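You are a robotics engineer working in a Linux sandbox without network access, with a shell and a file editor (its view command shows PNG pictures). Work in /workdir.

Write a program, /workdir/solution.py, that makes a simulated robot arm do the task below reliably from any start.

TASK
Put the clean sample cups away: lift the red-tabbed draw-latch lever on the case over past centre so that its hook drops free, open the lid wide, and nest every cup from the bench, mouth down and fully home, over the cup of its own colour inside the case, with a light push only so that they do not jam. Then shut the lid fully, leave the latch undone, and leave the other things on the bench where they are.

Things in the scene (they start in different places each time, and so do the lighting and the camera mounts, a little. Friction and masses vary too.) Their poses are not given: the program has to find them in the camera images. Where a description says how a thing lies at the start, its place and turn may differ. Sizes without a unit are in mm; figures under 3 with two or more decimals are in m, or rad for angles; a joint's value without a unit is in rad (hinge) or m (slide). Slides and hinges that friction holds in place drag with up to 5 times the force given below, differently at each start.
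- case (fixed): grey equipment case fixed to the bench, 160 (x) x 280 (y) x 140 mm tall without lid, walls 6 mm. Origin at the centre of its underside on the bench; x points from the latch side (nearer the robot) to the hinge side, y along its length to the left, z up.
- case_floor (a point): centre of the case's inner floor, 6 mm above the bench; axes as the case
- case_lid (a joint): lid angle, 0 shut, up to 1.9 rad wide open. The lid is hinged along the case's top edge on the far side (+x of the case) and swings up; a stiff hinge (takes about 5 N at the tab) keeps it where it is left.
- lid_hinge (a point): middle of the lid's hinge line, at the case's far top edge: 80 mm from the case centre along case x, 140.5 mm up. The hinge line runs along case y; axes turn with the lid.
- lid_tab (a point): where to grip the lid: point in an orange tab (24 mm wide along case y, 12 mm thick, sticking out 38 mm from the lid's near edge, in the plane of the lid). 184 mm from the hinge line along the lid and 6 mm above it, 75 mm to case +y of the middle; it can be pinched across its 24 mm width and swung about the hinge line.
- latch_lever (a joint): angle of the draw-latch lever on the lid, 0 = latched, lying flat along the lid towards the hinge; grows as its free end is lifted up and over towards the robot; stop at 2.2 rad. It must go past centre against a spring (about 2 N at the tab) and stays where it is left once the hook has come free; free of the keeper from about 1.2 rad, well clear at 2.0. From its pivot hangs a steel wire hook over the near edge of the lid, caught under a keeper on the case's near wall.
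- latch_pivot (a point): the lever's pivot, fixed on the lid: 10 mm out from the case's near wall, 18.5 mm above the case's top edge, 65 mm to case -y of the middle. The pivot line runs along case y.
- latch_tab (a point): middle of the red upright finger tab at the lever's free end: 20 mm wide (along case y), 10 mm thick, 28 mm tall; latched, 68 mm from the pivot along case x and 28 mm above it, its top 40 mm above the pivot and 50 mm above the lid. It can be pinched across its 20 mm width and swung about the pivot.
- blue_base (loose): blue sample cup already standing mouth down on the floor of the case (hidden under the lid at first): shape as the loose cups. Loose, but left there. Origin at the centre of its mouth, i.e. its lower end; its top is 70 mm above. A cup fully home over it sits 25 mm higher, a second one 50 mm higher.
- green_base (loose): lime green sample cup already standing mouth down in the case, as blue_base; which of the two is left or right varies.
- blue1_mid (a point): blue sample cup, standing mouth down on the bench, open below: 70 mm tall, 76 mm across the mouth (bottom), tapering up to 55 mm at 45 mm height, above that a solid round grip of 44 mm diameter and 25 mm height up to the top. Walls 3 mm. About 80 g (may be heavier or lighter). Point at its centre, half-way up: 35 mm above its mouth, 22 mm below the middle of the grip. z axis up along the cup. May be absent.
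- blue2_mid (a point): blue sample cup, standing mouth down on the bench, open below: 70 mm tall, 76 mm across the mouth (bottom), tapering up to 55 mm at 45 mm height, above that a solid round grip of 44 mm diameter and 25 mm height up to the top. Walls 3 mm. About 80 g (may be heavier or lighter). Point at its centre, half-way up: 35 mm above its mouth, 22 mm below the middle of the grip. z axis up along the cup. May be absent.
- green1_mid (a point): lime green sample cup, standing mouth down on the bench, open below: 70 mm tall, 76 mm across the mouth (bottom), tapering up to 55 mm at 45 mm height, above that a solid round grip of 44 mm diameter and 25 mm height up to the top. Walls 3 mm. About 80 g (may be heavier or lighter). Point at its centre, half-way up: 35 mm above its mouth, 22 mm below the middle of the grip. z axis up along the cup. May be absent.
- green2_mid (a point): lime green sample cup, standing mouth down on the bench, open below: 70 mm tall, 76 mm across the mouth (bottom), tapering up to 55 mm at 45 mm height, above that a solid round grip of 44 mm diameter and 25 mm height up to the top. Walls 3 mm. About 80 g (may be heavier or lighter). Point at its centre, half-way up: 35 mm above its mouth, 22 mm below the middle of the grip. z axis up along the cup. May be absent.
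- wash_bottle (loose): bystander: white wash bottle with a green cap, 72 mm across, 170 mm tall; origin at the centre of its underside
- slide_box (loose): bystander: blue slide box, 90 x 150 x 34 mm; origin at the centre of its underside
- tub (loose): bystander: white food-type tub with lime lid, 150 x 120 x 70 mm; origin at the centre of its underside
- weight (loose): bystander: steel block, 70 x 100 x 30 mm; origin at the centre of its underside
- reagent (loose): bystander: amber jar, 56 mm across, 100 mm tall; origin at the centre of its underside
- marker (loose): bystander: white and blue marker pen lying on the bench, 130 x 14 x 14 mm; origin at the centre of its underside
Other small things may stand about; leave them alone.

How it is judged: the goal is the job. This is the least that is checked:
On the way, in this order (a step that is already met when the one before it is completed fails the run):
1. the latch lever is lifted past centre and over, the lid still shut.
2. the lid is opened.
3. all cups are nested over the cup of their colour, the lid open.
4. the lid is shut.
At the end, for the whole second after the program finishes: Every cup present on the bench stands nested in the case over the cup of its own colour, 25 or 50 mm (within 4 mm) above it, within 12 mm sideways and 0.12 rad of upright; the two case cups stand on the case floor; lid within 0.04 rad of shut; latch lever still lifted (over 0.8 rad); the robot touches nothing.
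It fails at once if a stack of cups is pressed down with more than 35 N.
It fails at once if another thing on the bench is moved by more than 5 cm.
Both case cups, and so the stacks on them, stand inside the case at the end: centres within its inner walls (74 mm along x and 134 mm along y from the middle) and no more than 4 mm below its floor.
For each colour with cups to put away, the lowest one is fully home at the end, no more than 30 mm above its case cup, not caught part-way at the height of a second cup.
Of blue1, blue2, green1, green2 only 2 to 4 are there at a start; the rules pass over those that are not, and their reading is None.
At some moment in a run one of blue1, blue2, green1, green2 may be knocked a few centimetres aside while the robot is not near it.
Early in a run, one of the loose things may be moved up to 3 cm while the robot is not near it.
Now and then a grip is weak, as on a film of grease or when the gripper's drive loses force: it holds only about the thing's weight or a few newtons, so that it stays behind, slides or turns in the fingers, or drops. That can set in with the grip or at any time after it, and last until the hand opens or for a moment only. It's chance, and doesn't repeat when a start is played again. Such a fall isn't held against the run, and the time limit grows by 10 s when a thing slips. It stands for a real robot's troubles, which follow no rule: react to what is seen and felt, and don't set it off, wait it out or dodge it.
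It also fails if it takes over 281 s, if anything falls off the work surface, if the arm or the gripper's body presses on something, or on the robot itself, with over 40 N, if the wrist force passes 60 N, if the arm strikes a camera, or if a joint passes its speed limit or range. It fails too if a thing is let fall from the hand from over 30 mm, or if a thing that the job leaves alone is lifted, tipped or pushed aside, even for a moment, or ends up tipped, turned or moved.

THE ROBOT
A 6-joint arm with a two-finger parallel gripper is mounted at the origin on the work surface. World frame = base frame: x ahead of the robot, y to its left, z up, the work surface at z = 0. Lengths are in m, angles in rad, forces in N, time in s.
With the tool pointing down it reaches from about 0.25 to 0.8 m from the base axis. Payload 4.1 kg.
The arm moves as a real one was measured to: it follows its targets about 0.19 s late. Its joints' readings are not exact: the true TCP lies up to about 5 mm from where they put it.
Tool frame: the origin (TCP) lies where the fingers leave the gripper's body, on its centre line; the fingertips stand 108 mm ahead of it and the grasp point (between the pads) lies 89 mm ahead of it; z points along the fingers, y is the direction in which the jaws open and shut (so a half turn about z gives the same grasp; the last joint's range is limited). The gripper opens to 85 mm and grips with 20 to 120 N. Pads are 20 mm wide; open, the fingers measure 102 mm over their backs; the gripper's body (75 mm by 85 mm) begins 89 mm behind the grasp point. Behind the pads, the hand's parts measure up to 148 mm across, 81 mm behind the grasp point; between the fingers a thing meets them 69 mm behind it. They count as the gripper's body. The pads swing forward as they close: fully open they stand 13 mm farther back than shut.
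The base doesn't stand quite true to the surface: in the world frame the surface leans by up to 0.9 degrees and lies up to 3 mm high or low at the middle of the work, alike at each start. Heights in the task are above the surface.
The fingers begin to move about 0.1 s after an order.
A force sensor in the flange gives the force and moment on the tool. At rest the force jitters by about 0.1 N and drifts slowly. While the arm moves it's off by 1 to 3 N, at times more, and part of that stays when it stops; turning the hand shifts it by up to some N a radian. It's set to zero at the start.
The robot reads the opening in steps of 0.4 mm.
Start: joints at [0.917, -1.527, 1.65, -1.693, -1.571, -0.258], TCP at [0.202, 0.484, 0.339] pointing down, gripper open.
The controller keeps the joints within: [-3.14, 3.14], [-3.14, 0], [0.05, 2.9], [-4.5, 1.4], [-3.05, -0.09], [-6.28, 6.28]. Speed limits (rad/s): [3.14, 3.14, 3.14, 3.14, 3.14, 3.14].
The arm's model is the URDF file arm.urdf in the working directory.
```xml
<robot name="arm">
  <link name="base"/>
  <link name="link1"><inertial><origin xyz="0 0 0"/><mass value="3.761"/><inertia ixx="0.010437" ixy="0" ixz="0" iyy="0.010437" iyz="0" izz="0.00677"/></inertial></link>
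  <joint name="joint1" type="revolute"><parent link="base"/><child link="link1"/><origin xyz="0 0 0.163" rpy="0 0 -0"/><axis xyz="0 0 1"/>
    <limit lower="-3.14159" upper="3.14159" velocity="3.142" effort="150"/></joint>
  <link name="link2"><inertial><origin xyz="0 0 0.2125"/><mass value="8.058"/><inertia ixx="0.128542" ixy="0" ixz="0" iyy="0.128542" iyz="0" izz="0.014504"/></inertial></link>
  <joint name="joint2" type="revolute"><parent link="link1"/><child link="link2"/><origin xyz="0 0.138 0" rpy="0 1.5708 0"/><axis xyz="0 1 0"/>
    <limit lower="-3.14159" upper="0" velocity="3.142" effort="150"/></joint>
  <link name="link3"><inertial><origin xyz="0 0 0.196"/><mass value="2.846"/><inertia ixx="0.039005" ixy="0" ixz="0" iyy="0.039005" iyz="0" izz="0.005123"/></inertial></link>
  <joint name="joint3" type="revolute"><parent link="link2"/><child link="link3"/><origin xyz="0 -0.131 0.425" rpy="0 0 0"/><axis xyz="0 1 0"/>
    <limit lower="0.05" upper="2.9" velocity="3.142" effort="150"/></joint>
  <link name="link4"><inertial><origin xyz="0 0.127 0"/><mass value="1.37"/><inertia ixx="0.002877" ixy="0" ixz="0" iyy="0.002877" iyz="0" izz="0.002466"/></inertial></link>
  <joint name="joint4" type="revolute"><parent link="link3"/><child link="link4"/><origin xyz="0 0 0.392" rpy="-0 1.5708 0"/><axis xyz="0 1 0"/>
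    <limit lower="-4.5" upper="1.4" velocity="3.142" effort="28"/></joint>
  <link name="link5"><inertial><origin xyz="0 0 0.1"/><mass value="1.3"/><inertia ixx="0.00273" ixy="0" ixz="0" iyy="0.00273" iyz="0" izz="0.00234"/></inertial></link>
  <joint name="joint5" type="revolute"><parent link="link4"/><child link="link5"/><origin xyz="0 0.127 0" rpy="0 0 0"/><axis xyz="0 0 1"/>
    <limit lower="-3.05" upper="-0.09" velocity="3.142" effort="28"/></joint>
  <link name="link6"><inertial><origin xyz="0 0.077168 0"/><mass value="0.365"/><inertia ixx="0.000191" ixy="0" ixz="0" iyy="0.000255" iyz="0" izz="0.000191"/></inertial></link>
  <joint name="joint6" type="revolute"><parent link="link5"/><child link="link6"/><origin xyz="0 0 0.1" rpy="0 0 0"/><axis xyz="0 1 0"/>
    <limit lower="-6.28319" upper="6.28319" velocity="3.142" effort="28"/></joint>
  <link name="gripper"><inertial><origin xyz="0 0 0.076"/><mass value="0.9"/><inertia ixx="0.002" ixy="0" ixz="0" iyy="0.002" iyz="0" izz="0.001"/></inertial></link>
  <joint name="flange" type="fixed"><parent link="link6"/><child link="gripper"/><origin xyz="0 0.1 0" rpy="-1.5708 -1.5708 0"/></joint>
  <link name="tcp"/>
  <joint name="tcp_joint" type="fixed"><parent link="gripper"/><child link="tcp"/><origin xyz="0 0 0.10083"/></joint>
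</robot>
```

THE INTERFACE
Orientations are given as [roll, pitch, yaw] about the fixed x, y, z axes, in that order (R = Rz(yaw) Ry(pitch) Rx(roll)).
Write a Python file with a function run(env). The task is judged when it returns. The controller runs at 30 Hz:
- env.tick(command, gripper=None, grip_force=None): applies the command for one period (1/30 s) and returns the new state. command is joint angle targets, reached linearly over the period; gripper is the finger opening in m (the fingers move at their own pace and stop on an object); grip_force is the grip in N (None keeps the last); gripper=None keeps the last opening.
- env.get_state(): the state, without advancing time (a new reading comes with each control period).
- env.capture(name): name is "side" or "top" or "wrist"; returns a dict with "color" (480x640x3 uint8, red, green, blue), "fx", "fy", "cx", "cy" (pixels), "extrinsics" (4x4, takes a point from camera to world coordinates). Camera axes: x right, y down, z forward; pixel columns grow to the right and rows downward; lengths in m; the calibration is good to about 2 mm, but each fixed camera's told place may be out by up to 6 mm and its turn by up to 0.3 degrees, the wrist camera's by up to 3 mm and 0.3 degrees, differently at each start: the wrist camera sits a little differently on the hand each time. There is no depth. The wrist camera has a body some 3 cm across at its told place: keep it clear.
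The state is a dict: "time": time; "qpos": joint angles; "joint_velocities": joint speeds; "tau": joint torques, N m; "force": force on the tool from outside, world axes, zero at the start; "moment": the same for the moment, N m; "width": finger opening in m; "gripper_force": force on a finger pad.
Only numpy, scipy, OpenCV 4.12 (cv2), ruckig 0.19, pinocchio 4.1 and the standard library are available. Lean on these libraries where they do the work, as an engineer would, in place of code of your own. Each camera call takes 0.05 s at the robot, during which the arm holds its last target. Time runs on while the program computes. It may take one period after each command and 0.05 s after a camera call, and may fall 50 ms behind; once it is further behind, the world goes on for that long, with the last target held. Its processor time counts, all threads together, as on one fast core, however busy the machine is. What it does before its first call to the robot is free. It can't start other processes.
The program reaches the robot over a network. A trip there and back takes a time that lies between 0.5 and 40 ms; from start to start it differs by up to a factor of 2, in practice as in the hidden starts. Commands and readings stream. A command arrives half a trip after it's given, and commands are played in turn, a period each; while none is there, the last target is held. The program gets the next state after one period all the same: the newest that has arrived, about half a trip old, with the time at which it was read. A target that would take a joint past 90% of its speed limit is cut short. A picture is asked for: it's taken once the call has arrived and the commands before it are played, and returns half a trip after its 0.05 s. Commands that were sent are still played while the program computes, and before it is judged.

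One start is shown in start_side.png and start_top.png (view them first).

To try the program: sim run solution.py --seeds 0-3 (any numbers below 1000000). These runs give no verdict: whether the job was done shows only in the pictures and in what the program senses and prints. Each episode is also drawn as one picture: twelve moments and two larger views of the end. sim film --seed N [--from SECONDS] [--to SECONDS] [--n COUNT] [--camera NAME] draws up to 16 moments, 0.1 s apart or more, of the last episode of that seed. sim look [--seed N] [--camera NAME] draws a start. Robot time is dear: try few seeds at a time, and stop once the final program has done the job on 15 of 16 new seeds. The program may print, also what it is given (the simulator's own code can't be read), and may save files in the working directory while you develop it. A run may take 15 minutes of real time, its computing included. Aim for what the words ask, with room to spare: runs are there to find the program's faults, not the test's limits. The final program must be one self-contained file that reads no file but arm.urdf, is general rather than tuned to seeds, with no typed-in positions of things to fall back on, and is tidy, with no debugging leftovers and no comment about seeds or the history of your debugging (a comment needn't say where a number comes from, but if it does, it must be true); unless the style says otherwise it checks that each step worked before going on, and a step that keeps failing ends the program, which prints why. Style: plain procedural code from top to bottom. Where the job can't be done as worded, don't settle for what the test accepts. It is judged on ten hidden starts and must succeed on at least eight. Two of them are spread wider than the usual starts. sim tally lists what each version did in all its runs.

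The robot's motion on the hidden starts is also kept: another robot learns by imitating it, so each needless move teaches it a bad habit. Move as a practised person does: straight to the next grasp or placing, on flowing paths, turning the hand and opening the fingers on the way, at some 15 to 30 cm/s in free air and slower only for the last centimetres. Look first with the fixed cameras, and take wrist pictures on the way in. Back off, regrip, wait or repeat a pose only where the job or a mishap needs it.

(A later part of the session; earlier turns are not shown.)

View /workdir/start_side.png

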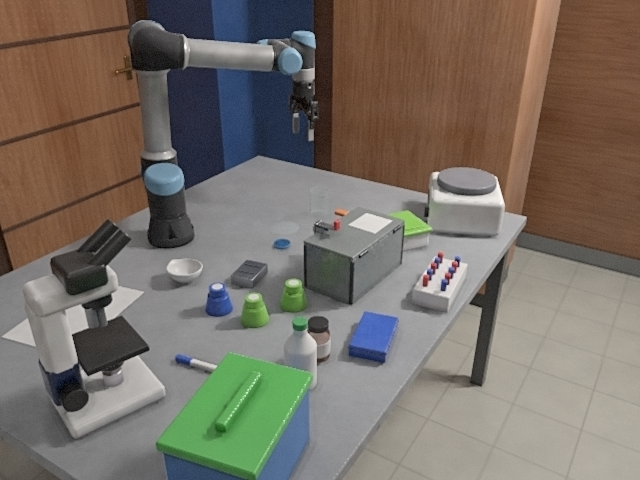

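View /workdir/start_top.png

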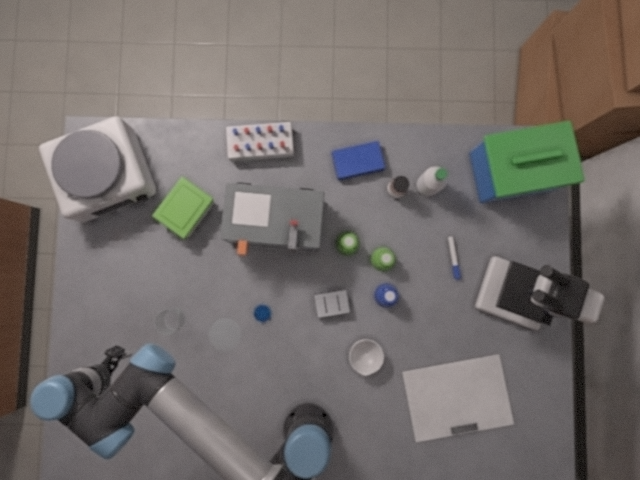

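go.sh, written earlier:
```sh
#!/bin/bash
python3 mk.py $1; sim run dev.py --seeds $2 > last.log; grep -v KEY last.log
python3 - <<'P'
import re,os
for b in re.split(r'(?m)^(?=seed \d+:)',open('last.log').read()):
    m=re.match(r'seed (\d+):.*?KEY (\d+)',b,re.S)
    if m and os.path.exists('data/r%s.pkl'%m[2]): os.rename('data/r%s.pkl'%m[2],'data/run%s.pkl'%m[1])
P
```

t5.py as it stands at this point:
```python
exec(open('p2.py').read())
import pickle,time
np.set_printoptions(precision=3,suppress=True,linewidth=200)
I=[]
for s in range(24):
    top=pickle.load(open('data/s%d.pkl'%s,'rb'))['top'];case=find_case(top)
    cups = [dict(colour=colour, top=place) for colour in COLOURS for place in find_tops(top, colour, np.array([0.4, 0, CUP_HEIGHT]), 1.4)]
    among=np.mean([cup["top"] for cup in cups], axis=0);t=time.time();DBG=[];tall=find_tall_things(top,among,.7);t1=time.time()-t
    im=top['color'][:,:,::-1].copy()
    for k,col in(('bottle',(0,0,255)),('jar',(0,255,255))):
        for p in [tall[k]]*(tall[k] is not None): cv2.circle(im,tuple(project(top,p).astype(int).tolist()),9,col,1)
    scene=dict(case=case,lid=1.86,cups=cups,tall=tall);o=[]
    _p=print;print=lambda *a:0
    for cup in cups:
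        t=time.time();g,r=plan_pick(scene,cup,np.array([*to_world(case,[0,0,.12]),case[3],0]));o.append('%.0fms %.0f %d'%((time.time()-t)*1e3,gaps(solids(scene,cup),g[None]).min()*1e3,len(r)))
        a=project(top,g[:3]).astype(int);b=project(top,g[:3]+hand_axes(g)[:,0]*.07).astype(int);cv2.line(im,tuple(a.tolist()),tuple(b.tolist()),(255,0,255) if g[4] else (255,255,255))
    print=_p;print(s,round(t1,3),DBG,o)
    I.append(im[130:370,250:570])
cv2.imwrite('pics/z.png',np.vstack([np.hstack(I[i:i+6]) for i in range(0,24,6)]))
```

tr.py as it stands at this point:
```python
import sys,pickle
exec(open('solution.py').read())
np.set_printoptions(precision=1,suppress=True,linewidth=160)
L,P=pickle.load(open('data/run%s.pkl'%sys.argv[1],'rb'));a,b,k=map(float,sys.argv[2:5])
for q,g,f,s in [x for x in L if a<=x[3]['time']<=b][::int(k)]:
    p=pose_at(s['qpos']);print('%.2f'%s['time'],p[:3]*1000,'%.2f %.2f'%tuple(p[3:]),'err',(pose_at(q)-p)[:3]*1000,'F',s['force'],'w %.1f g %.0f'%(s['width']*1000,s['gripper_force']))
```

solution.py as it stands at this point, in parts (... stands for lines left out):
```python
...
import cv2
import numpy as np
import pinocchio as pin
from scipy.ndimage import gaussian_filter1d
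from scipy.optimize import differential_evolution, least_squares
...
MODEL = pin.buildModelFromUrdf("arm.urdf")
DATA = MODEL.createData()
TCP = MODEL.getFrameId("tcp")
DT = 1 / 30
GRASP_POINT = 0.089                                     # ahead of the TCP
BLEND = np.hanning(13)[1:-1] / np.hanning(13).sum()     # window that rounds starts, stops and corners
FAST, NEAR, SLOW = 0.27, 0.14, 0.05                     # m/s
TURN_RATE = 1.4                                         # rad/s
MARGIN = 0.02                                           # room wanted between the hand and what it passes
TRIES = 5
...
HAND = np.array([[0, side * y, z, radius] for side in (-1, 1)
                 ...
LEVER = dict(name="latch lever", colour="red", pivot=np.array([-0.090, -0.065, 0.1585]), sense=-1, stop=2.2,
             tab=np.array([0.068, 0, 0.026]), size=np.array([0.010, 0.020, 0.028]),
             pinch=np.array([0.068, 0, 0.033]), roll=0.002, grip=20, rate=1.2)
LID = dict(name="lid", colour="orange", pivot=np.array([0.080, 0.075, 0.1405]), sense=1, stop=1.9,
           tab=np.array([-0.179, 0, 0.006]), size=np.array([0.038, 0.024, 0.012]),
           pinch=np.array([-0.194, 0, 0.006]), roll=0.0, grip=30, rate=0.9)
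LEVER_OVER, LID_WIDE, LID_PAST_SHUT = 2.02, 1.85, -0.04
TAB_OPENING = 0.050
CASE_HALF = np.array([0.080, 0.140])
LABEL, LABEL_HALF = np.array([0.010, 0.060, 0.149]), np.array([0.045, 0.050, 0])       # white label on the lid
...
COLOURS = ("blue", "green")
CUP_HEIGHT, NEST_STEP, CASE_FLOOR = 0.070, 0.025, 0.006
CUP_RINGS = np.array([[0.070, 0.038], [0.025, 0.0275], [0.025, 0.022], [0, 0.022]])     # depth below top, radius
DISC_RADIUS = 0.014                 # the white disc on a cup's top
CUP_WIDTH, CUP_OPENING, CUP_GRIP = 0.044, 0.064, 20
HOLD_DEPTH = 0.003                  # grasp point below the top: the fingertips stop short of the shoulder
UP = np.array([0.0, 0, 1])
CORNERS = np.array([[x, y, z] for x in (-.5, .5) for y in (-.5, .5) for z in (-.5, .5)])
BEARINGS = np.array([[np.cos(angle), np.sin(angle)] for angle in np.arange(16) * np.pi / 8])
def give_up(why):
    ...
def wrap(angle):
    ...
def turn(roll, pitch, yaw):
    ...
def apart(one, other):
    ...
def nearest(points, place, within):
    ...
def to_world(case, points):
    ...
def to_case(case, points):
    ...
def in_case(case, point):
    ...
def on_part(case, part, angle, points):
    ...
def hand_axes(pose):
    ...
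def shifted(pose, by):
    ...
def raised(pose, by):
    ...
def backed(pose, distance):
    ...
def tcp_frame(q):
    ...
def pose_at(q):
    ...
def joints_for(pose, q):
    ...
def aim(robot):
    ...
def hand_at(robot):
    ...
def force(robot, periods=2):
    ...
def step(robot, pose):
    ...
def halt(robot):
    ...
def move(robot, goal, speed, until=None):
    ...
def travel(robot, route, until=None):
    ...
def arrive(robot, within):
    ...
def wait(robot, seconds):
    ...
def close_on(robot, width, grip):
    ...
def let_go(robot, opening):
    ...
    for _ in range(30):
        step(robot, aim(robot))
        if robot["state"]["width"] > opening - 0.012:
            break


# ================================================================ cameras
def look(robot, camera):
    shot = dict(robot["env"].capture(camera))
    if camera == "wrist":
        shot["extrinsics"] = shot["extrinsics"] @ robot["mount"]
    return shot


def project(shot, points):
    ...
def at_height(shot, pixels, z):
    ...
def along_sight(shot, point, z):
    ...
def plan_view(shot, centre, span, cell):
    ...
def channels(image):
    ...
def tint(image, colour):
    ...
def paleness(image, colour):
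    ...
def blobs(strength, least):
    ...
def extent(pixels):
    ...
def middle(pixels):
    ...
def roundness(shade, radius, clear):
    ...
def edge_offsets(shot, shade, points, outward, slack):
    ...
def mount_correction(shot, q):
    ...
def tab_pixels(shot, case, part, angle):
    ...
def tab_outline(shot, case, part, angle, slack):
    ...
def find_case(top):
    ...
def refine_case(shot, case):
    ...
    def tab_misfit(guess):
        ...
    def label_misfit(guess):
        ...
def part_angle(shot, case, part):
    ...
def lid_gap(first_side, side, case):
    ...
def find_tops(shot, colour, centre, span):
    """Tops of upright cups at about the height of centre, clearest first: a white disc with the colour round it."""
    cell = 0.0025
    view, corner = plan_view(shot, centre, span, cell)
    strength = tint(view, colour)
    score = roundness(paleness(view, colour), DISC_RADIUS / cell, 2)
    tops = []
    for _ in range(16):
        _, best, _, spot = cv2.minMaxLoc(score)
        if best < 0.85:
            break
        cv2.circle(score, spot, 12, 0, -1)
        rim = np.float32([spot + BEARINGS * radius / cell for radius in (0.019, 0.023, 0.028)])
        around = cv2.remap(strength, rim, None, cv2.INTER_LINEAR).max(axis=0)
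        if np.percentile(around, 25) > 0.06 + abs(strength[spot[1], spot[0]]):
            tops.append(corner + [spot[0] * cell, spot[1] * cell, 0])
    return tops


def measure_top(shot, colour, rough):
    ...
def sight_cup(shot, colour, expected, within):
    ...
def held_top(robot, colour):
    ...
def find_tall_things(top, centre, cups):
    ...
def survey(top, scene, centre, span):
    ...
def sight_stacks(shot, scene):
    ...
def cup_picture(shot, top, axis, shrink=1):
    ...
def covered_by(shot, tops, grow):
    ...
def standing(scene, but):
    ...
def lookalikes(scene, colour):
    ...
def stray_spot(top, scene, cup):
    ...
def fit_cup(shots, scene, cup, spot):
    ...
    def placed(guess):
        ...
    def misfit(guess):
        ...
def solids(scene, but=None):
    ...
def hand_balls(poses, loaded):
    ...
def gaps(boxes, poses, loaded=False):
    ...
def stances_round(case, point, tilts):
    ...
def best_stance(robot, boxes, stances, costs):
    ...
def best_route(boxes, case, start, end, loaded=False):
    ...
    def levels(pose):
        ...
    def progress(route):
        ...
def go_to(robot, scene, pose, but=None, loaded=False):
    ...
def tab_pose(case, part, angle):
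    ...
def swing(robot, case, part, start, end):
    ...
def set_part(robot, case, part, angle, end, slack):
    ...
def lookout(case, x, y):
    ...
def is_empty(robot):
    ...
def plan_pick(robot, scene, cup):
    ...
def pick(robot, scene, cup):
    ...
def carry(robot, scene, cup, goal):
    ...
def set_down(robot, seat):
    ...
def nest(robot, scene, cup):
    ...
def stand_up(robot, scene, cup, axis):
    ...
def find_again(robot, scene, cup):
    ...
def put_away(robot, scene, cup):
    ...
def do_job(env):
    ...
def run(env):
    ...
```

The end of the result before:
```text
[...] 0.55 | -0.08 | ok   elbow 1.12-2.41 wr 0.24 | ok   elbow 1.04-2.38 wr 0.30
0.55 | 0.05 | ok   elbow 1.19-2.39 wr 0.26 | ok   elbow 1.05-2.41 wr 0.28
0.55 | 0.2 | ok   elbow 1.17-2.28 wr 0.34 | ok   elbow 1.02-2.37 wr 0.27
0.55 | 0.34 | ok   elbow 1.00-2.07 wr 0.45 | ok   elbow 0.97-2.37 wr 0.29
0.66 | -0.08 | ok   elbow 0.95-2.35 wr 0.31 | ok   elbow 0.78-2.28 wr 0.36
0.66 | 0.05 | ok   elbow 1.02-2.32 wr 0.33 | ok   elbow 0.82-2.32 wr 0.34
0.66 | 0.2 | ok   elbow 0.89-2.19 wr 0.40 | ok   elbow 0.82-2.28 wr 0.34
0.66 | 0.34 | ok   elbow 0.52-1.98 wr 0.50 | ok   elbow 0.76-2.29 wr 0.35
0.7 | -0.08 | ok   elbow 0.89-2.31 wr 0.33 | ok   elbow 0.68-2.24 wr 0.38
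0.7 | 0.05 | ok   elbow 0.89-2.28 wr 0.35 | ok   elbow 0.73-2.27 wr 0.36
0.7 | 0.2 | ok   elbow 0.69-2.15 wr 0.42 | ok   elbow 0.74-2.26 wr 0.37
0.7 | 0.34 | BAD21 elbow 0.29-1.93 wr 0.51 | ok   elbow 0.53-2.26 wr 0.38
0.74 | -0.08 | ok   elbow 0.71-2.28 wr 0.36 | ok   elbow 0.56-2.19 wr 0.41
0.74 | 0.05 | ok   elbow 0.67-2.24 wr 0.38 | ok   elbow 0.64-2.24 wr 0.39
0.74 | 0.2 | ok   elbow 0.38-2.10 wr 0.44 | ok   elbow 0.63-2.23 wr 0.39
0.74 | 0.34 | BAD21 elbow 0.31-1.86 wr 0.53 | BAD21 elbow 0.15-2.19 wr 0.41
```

```bash
cd /workdir; cat > t12.py <<'E'
import sys,pickle,glob
exec(open('solution.py').read())
np.set_printoptions(precision=2,suppress=True,linewidth=160)
tops=[pickle.load(open('data/s%d.pkl'%s,'rb'))['top'] for s in range(24)];runs=[]
for f in sorted(glob.glob('data/run*.pkl')):
    L,P=pickle.load(open(f,'rb'));tops.append(P[0][2]);runs.append(P)
print('cast',np.percentile([np.median(t['color'][150:400,100:450].reshape(-1,3),0)/np.median(t['color'][150:400,100:450,1]) for t in tops],[0,100],axis=0),np.percentile([np.median(t['color']) for t in tops],[0,100]))
def sv(t):
    c=find_case(t)
    if c is None: return None,None
    sc=dict(case=c,cups=[],stacks={},nested=dict.fromkeys(COLOURS,0),tall={},surveys=[]);survey(t,sc,c,1.5);return c,sc
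ref=[sv(t) for t in tops]
pk=[tint(t['color'],'red')[tuple(slice(int(v)-5,int(v)+6) for v in middle(tab_pixels(t,c,LEVER,0))[::-1])].max() for t,(c,s) in zip(tops,ref)];print('red peak',np.sort(pk)[:8],'bottle',sum('bottle' in s['tall'] for c,s in ref),'jar',sum('jar' in s['tall'] for c,s in ref),len(ref))
def cast(t,g): return dict(t,color=np.clip(t['color']*np.array(g),0,255).astype(np.uint8))
for g in ([.55]*3,[1.5]*3,[1.08,1,.92],[.92,1,1.08],[1,1.07,1],[1,.93,1]):
    bc=bk=bw=0
    for t,(c0,s0) in zip(tops,ref):
        c,s=sv(cast(t,g))
        if c is None or np.abs(c-c0).max()>.05: bc+=1
        elif len(s['cups'])!=len(s0['cups']): bk+=1
    for P in runs:
        w=[c for n,t,c in P if n=='wrist'][1];c0=find_case(P[0][2]);a=refine_case(w,c0);b=refine_case(cast(w,g),c0)
        bw+= b is None or np.abs(a-b)[:3].max()>.003
    print(g,'case bad',bc,'cups bad',bk,'wrist bad',bw)
E
OMP_NUM_THREADS=1 python3 t12.py
```

```text
cast [[0.99 1.   0.97]
 [1.04 1.   1.03]] [ 97. 120.]
red peak [0.26 0.26 0.27 0.27 0.27 0.28 0.29 0.29] bottle 52 jar 52 53
[0.55, 0.55, 0.55] case bad 0 cups bad 0 wrist bad 0
[1.5, 1.5, 1.5] case bad 0 cups bad 4 wrist bad 0
[1.08, 1, 0.92] case bad 52 cups bad 1 wrist bad 0
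[0.92, 1, 1.08] case bad 3 cups bad 3 wrist bad 1
[1, 1.07, 1] case bad 0 cups bad 9 wrist bad 0
[1, 0.93, 1] case bad 0 cups bad 51 wrist bad 1
```

```bash
cd /workdir; python3 - <<'E'
s=open('solution.py').read()
s=s.replace('''def look(robot, camera):
    shot = dict(robot["env"].capture(camera))
''','''def white_balanced(image):
    """The picture with the light's colour taken out, going by its greyish pixels."""
    pixels = image[::8, ::8].reshape(-1, 3).astype(float)
    greys = pixels[(pixels.min(axis=1) > 0.72 * pixels.max(axis=1) + 5) & (pixels.max(axis=1) < 245)]
    if len(greys) < 300:
        return image
    cast = np.median(greys / greys.mean(axis=1, keepdims=True), axis=0)
    return cv2.transform(image, np.diag(1 / cast))


def look(robot, camera):
    shot = dict(robot["env"].capture(camera))
    shot["color"] = white_balanced(shot["color"])
''')
open('solution.py','w').write(s)
t=open('t12.py').read()
t=t.replace("color=np.clip(t['color']*np.array(g),0,255).astype(np.uint8))","color=white_balanced(np.clip(t['color']*np.array(g),0,255).astype(np.uint8)))").replace("for g in ([.55]*3,","for g in ([1]*3,[.55]*3,")
open('t12.py','w').write(t)
E
OMP_NUM_THREADS=1 python3 t12.py;  ./go.sh solution.py 100-107 | grep -v -E "drawn|printed|refine|sight"
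```

```text
cast [[0.99 1.   0.97]
 [1.04 1.   1.03]] [ 97. 120.]
red peak [0.26 0.26 0.27 0.27 0.27 0.28 0.29 0.29] bottle 52 jar 52 53
[1, 1, 1] case bad 0 cups bad 0 wrist bad 0
[0.55, 0.55, 0.55] case bad 0 cups bad 0 wrist bad 0
[1.5, 1.5, 1.5] case bad 0 cups bad 3 wrist bad 0
[1.08, 1, 0.92] case bad 0 cups bad 0 wrist bad 0
[0.92, 1, 1.08] case bad 0 cups bad 0 wrist bad 0
[1, 1.07, 1] case bad 0 cups bad 0 wrist bad 0
[1, 0.93, 1] case bad 0 cups bad 0 wrist bad 0
seed 100: ran (37.68 s, 0.15 s of it while the program computed)
  peaks (forces smoothed over 0.04 s; joint_speed as a share of its limit): {'wrist_N': 24.77, 'joint_speed': 0.28}
    [6.7] part_angle 2.04
    [12.3] part_angle 1.82
    [20.6] nested green top-home [ 0.263 -0.022 -1.262] in hand [-1.446 -0.913  0.058] Fz 10 yaw 0.79 tilt 0.0
    [29.1] nested blue top-home [0.084 0.033 1.293] in hand [-0.174  0.161  4.853] Fz 9 yaw 0.79 tilt 0.0
    [35.3] part_angle 0.0
    [36.3] lid_gap -0.008643094780044035
    [36.3] done: 2 cups nested, lid shut, latch undone
seed 101: ran (47.83 s, 0.12 s of it while the program computed)
  peaks (forces smoothed over 0.04 s; joint_speed as a share of its limit): {'wrist_N': 26.16, 'joint_speed': 0.48}
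    [6.5] part_angle 2.02
    [12.1] part_angle 1.82
    [21.2] nested green top-home [-0.064 -0.271 -2.716] in hand [-0.329 -0.482  1.794] Fz 8 yaw 0.79 tilt 0.0
    [30.3] nested green top-home [-0.351 -0.621 -3.349] in hand [ 0.066 -0.064  3.082] Fz 8 yaw 0.79 tilt -0.0
    [38.9] nested blue top-home [ 0.03  -0.074 -0.218] in hand [-0.189 -0.011  2.876] Fz 10 yaw 0.79 tilt 0.0
    [45.5] part_angle 0.0
    [46.5] lid_gap -0.0008783715050224242
    [46.5] done: 3 cups nested, lid shut, latch undone
seed 102: ran (54.08 s, 0.16 s of it while the program computed)
  peaks (forces smoothed over 0.04 s; joint_speed as a share of its limit): {'wrist_N': 24.18, 'joint_speed': 0.3}
    [6.5] part_angle 2.04
    [12.1] part_angle 1.84
    [19.9] nested blue top-home [0.106 0.031 0.282] in hand [-0.212 -0.246  2.295] Fz 10 yaw 0.79 tilt 0.0
    [27.3] nested blue top-home [ 0.175  0.124 -1.466] in hand [-0.235 -0.551  1.467] Fz 9 yaw 0.79 tilt 0.0
    [35.8] nested green top-home [ 0.007 -0.045 -1.32 ] in hand [-0.089 -0.368  2.529] Fz 9 yaw 0.79 tilt 0.0
    [45.6] nested green top-home [ 0.157  0.115 -0.151] in hand [ 0.032 -0.128  2.912] Fz 10 yaw 0.79 tilt 0.0
    [51.7] part_angle 0.0
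    [52.7] lid_gap 0.0006613341957099355
    [52.7] done: 4 cups nested, lid shut, latch undone
seed 103: ran (36.46 s, 0.11 s of it while the program computed)
  peaks (forces smoothed over 0.04 s; joint_speed as a share of its limit): {'wrist_N': 29.31, 'joint_speed': 0.34}
    [6.4] part_angle 2.02
    [12.0] part_angle 1.84
    [20.0] nested green top-home [ 0.168  0.184 -0.829] in hand [-0.082 -0.096  2.991] Fz 11 yaw 0.79 tilt 0.0
    [27.9] nested blue top-home [-0.047 -0.15   1.603] in hand [-0.464 -0.1    2.854] Fz 11 yaw 0.79 tilt -0.0
    [34.2] part_angle 0.0
    [35.2] lid_gap -0.0008462954953079967
    [35.2] done: 2 cups nested, lid shut, latch undone
seed 104: ran (54.0 s, 0.12 s of it while the program computed)
  peaks (forces smoothed over 0.04 s; joint_speed as a share of its limit): {'wrist_N': 23.33, 'joint_speed': 0.3}
    [6.6] part_angle 2.04
    [12.3] part_angle 1.84
    [21.1] nested green top-home [ 0.165 -0.149  0.02 ] in hand [-0.329  0.123  2.436] Fz 11 yaw 0.52 tilt 0.0
    [28.6] nested green top-home [ 0.134  0.007 -1.1  ] in hand [-0.213  0.01   2.504] Fz 9 yaw 0.52 tilt 0.0
    [30.8] the blue cup has moved by 28 mm
    [36.7] nested blue top-home [0.228 0.137 0.562] in hand [0.107 0.386 2.44 ] Fz 11 yaw 0.79 tilt 0.0
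    [45.7] nested blue top-home [ 0.158  0.059 -1.319] in hand [0.829 0.728 5.189] Fz 11 yaw 0.79 tilt 0.0
    [51.7] part_angle 0.0
    [52.7] lid_gap 0.0023990421055684985
    [52.7] done: 4 cups nested, lid shut, latch undone
seed 105: ran (44.82 s, 0.18 s of it while the program computed)
  peaks (forces smoothed over 0.04 s; joint_speed as a share of its limit): {'wrist_N': 31.42, 'joint_speed': 0.36}
    [6.9] part_angle 2.02
    [12.5] part_angle 1.84
    [20.8] nested green top-home [ 0.343  0.063 -1.687] in hand [-0.797 -1.     1.709] Fz 14 yaw 0.52 tilt 0.0
    [28.1] nested blue top-home [ 0.126 -0.146  0.917] in hand [-0.239 -0.454  2.481] Fz 15 yaw 0.79 tilt 0.0
    [36.4] nested green top-home [ 0.124  0.005 -0.811] in hand [ 0.436 -0.101  2.279] Fz 11 yaw 0.79 tilt 0.0
    [42.5] part_angle 0.0
    [43.5] lid_gap -0.0023568398058389462
    [43.5] done: 3 cups nested, lid shut, latch undone
seed 106: ran (56.73 s, 0.12 s of it while the program computed)
  peaks (forces smoothed over 0.04 s; joint_speed as a share of its limit): {'wrist_N': 30.55, 'joint_speed': 0.27}
    [7.0] part_angle 2.04
    [12.6] part_angle 1.84
    [20.6] nested blue top-home [0.186 0.06  0.123] in hand [-0.227 -0.019  2.172] Fz 11 yaw 0.52 tilt 0.0
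    [25.1] the blue cup slipped from the fingers
    [32.7] nested blue top-home [ 0.166  0.175 -1.138] in hand [-0.523 -0.412  2.488] Fz 9 yaw 0.52 tilt 0.0
    [40.5] nested green top-home [ 0.012 -0.021  0.665] in hand [-0.232 -0.15   2.617] Fz 1 yaw 0.79 tilt 0.0
    [48.2] nested green top-home [ 0.282  0.173 -0.557] in hand [-0.142 -0.117  2.45 ] Fz 9 yaw 0.52 tilt 0.0
    [54.4] part_angle 0.0
    [55.4] lid_gap -0.0035425003514913296
    [55.4] done: 4 cups nested, lid shut, latch undone
seed 107: ran (36.29 s, 0.09 s of it while the program computed)
  peaks (forces smoothed over 0.04 s; joint_speed as a share of its limit): {'wrist_N': 27.49, 'joint_speed': 0.28}
    [7.1] part_angle 2.04
    [12.8] part_angle 1.84
    [20.4] nested green top-home [-0.097 -0.144 -0.986] in hand [0.097 0.108 4.944] Fz 10 yaw 0.52 tilt 0.0
    [28.0] nested green top-home [-0.144 -0.294 -2.858] in hand [-0.585 -0.525  2.366] Fz 9 yaw 0.52 tilt 0.0
    [34.0] part_angle 0.0
    [35.0] lid_gap 0.0007668770782670959
    [35.0] done: 2 cups nested, lid shut, latch undone
8 run
```

```bash
cd /workdir; cat > t13.py <<'E'
import sys,pickle,glob
src=open('solution.py').read().replace("tops.append(corner + [spot[0] * cell, spot[1] * cell, 0])","tops.append(corner + [spot[0] * cell, spot[1] * cell, 0]);SC.append((best,tops[-1]))");exec(src)
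np.set_printoptions(precision=2,suppress=True,linewidth=160)
allsc=[]
for f in sorted(glob.glob('data/run*.pkl')):
    L,P=pickle.load(open(f,'rb'));T=[dict(c,color=white_balanced(c['color'])) for n,t,c in P if n=='top'];case=find_case(T[0]);first=None
    for k,t in enumerate(T):
        SC=[]
        for c in COLOURS: find_tops(t,c,np.array([.5,0,.073]),1.5)
        SC=[x for x in SC if not in_case(case,x[1])]
        if first is None: first=[x[1] for x in SC]
        allsc+=[x[0] for x in SC]
        for b,p in SC:
            if b<.95 or nearest(first,p,.015) is None: print(f,k,'%.2f'%b,p,'moved',min(apart(p,q) for q in first).round(3))
print(len(allsc),np.sort(allsc)[:12])
E
OMP_NUM_THREADS=1 python3 t13.py; cat > free.py <<'E'
import sys,pickle
exec(open('solution.py').read())
from scipy.ndimage import median_filter
for sd in sys.argv[1:]:
    L,P=pickle.load(open('data/run%s.pkl'%sd,'rb'));F=np.array([x[3]['force'] for x in L]);t=np.array([x[3]['time'] for x in L]);p=np.array([pose_at(x[3]['qpos'])[:3] for x in L])
    v=np.linalg.norm(np.gradient(p,axis=0),axis=1)*30;w=np.array([x[3]['width'] for x in L]);d=np.linalg.norm(F-median_filter(F,(21,1)),axis=1)
    ok=(v>.03)&(w>.035)&(np.abs(np.gradient(w))<1e-4);k=np.argmax(d*ok);print(sd,'max free-air jolt %.1f N at %.1f s'%(d[k],t[k]),'vmax %.2f'%np.percentile(v,98))
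E
python3 free.py 100 101 102 103 104 105 106 107
```

```bash
cd /workdir; sim film --seed 104 --from 29 --to 36.5 --n 12; python3 tr.py 106 24 27.5 5
```

```text
data/run0.pkl 2 0.98 [0.51 0.02 0.07] moved 0.104
data/run10.pkl 1 0.94 [ 0.46 -0.42  0.07] moved 0.0
data/run10.pkl 1 0.94 [ 0.47 -0.3   0.07] moved 0.0
data/run10.pkl 2 0.95 [ 0.46 -0.42  0.07] moved 0.0
data/run10.pkl 2 0.94 [ 0.47 -0.3   0.07] moved 0.0
data/run10.pkl 3 0.94 [ 0.46 -0.42  0.07] moved 0.0
data/run104.pkl 2 0.95 [ 0.4  -0.32  0.07] moved 0.0
data/run104.pkl 4 0.95 [ 0.4  -0.32  0.07] moved 0.0
data/run105.pkl 0 0.94 [ 0.41 -0.39  0.07] moved 0.0
data/run105.pkl 1 0.94 [ 0.41 -0.39  0.07] moved 0.0
data/run105.pkl 2 0.95 [ 0.41 -0.39  0.07] moved 0.0
data/run106.pkl 0 0.94 [ 0.64 -0.29  0.07] moved 0.0
data/run106.pkl 1 0.94 [ 0.64 -0.29  0.07] moved 0.0
data/run106.pkl 2 0.95 [ 0.64 -0.29  0.07] moved 0.0
data/run106.pkl 3 0.95 [ 0.64 -0.29  0.07] moved 0.0
data/run106.pkl 4 0.94 [ 0.64 -0.29  0.07] moved 0.0
data/run12.pkl 1 0.98 [ 0.43 -0.17  0.07] moved 0.02
data/run24.pkl 1 0.94 [ 0.42 -0.33  0.07] moved 0.0
data/run25.pkl 0 0.94 [ 0.58 -0.41  0.07] moved 0.0
data/run25.pkl 1 0.95 [ 0.56 -0.4   0.07] moved 0.025
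data/run25.pkl 2 0.95 [ 0.56 -0.4   0.07] moved 0.025
data/run25.pkl 3 0.95 [ 0.56 -0.4   0.07] moved 0.025
data/run27.pkl 1 0.97 [ 0.56 -0.36  0.07] moved 0.023
data/run27.pkl 2 0.97 [ 0.56 -0.36  0.07] moved 0.023
data/run28.pkl 1 0.95 [ 0.48 -0.36  0.07] moved 0.003
data/run28.pkl 2 0.95 [ 0.48 -0.36  0.07] moved 0.003
data/run28.pkl 3 0.95 [ 0.48 -0.36  0.07] moved 0.0
data/run3.pkl 0 0.94 [ 0.65 -0.24  0.07] moved 0.0
data/run3.pkl 1 0.90 [ 0.65 -0.24  0.07] moved 0.0
data/run30.pkl 1 0.97 [ 0.48 -0.33  0.07] moved 0.028
data/run30.pkl 2 0.96 [ 0.48 -0.33  0.07] moved 0.028
data/run34.pkl 1 0.97 [ 0.56 -0.22  0.07] moved 0.02
data/run34.pkl 2 0.97 [ 0.56 -0.22  0.07] moved 0.02
data/run35.pkl 1 0.98 [ 0.33 -0.22  0.07] moved 0.027
data/run35.pkl 2 0.98 [ 0.33 -0.22  0.07] moved 0.027
data/run37.pkl 1 0.96 [ 0.48 -0.39  0.07] moved 0.016
data/run37.pkl 2 0.96 [ 0.48 -0.39  0.07] moved 0.016
data/run37.pkl 3 0.97 [ 0.48 -0.39  0.07] moved 0.016
data/run38.pkl 1 0.96 [ 0.61 -0.28  0.07] moved 0.024
data/run38.pkl 2 0.96 [ 0.61 -0.28  0.07] moved 0.024
data/run38.pkl 2 0.98 [ 0.56 -0.    0.07] moved 0.134
data/run38.pkl 3 0.96 [ 0.62 -0.28  0.07] moved 0.027
data/run38.pkl 4 0.96 [ 0.62 -0.28  0.07] moved 0.027
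data/run39.pkl 1 0.99 [ 0.46 -0.08  0.07] moved 0.017
data/run40.pkl 1 0.94 [ 0.63 -0.1   0.07] moved 0.0
data/run40.pkl 2 0.96 [ 0.69 -0.22  0.07] moved 0.017
data/run40.pkl 3 0.96 [ 0.69 -0.22  0.07] moved 0.017
data/run40.pkl 3 0.95 [ 0.34 -0.36  0.07] moved 0.003
data/run40.pkl 4 0.97 [ 0.69 -0.22  0.07] moved 0.017
data/run40.pkl 4 0.95 [ 0.34 -0.36  0.07] moved 0.003
data/run41.pkl 0 0.94 [ 0.58 -0.38  0.07] moved 0.0
data/run41.pkl 1 0.94 [ 0.61 -0.38  0.07] moved 0.028
data/run41.pkl 2 0.94 [ 0.61 -0.38  0.07] moved 0.028
data/run42.pkl 0 0.94 [ 0.38 -0.4   0.07] moved 0.0
data/run42.pkl 1 0.95 [ 0.38 -0.4   0.07] moved 0.0
data/run42.pkl 2 0.95 [ 0.38 -0.4   0.07] moved 0.003
data/run42.pkl 3 0.94 [ 0.4  -0.4   0.07] moved 0.016
data/run42.pkl 4 0.94 [ 0.39 -0.4   0.07] moved 0.014
data/run5.pkl 1 0.94 [ 0.53 -0.35  0.07] moved 0.0
data/run5.pkl 3 0.94 [ 0.53 -0.35  0.07] moved 0.003
data/run8.pkl 1 0.95 [ 0.52 -0.3   0.07] moved 0.003
data/run8.pkl 2 0.96 [ 0.52 -0.28  0.07] moved 0.023
data/run8.pkl 3 0.96 [ 0.52 -0.28  0.07] moved 0.023
data/run8.pkl 4 0.96 [ 0.52 -0.28  0.07] moved 0.023
317 [0.9  0.94 0.94 0.94 0.94 0.94 0.94 0.94 0.94 0.94 0.94 0.94]
100 max free-air jolt 2.4 N at 18.5 s vmax 0.27
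101 max free-air jolt 2.2 N at 14.9 s vmax 0.27
102 max free-air jolt 2.7 N at 42.0 s vmax 0.27
103 max free-air jolt 2.1 N at 17.9 s vmax 0.27
104 max free-air jolt 2.5 N at 33.9 s vmax 0.27
105 max free-air jolt 2.6 N at 1.2 s vmax 0.27
106 max free-air jolt 2.5 N at 33.7 s vmax 0.27
107 max free-air jolt 2.5 N at 2.2 s vmax 0.27
```

```text
picture: /workdir/pics/part_2_104.png
24.02 [ 412.1 -136.8   70.9] 0.50 -0.00 err [ 0.  -0.  -0.5] F [ 1.3 -0.3  0.8] w 52.0 g 0
24.19 [ 412.3 -136.9   70.9] 0.50 0.00 err [-0.2  0.1 -0.4] F [0.1 0.1 7.3] w 42.5 g 21
24.36 [ 412.3 -136.9   71. ] 0.50 0.00 err [-0.2  0.1  4.4] F [ 0.7 -0.6  3. ] w 42.5 g 21
24.52 [ 411.9 -136.7   76.6] 0.50 -0.00 err [ 0.2 -0.1 21.7] F [ 1.4 -0.4 -1.7] w 42.5 g 21
24.69 [ 412.2 -136.9   96.3] 0.50 -0.00 err [-0.1  0.1 34.5] F [ 0.5 -0.  -1.2] w 42.5 g 21
24.86 [ 412.5 -137.1  127.3] 0.50 -0.00 err [-0.1  0.7 45.8] F [ 0.7 -0.2 -1.3] w 42.5 g 21
25.02 [ 414.1 -136.   166. ] 0.50 -0.00 err [ 9.9 13.6 36.4] F [ 1.  -1.4  0.4] w 43.6 g 4
25.19 [ 425.  -122.9  195.1] 0.50 0.00 err [-5.9 -7.1 -9.3] F [3.7 2.3 3.8] w 16.1 g 0
25.36 [ 422.3 -126.   190.3] 0.50 0.00 err [-3.2 -4.  -4.5] F [ 1.7 -1.2  0.5] w 12.8 g 0
25.52 [ 419.7 -129.2  186.7] 0.50 0.00 err [-0.6 -0.8 -0.9] F [ 1.8 -0.7  0.8] w 37.7 g 0
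25.69 [ 419.2 -129.9  186. ] 0.50 0.00 err [-0.1 -0.1  0.1] F [ 1.3 -0.1  1.3] w 62.6 g 0
25.86 [ 419.  -130.   186.7] 0.50 0.00 err [ 0.  -0.1  8.5] F [1.4 0.2 0.1] w 64.0 g 0
26.02 [ 419.  -130.   195.3] 0.50 0.00 err [ 0.  -0.  16.7] F [ 0.8 -0.6 -0.3] w 64.0 g 0
26.19 [ 419.2 -130.1  208.6] 0.50 0.00 err [-0.1  0.1  7.2] F [ 1.1 -0.9  0.3] w 64.0 g 0
26.36 [ 419.1 -130.1  214.3] 0.50 0.00 err [-0.1  0.   1.5] F [ 0.8  0.2 -0.1] w 64.0 g 0
26.52 [ 419.1 -130.   215.5] 0.50 0.00 err [-0.   0.   0.3] F [ 1.  -0.4 -0.2] w 64.0 g 0
26.76 [ 419.  -130.   215.8] 0.50 0.00 err [-0.6 -0.4 -1.5] F [ 1.  -0.7 -0.2] w 64.0 g 0
26.93 [ 418.  -130.9  212.6] 0.50 0.00 err [ -7.7  -5.2 -20.7] F [1.9 0.3 1.7] w 64.0 g 0
27.09 [ 410.9 -136.4  192.4] 0.50 0.00 err [-14.6  -9.5 -38.6] F [1.3 0.  1.3] w 64.0 g 0
27.32 [ 395.5 -146.8  150.9] 0.50 -0.00 err [ -7.5  -4.8 -20.3] F [ 1.6 -0.1  1. ] w 64.0 g 0
27.49 [ 389.8 -150.6  134.1] 0.50 -0.00 err [ -2.4  -1.5 -16.4] F [ 1.1 -0.6  1.1] w 64.0 g 0
```

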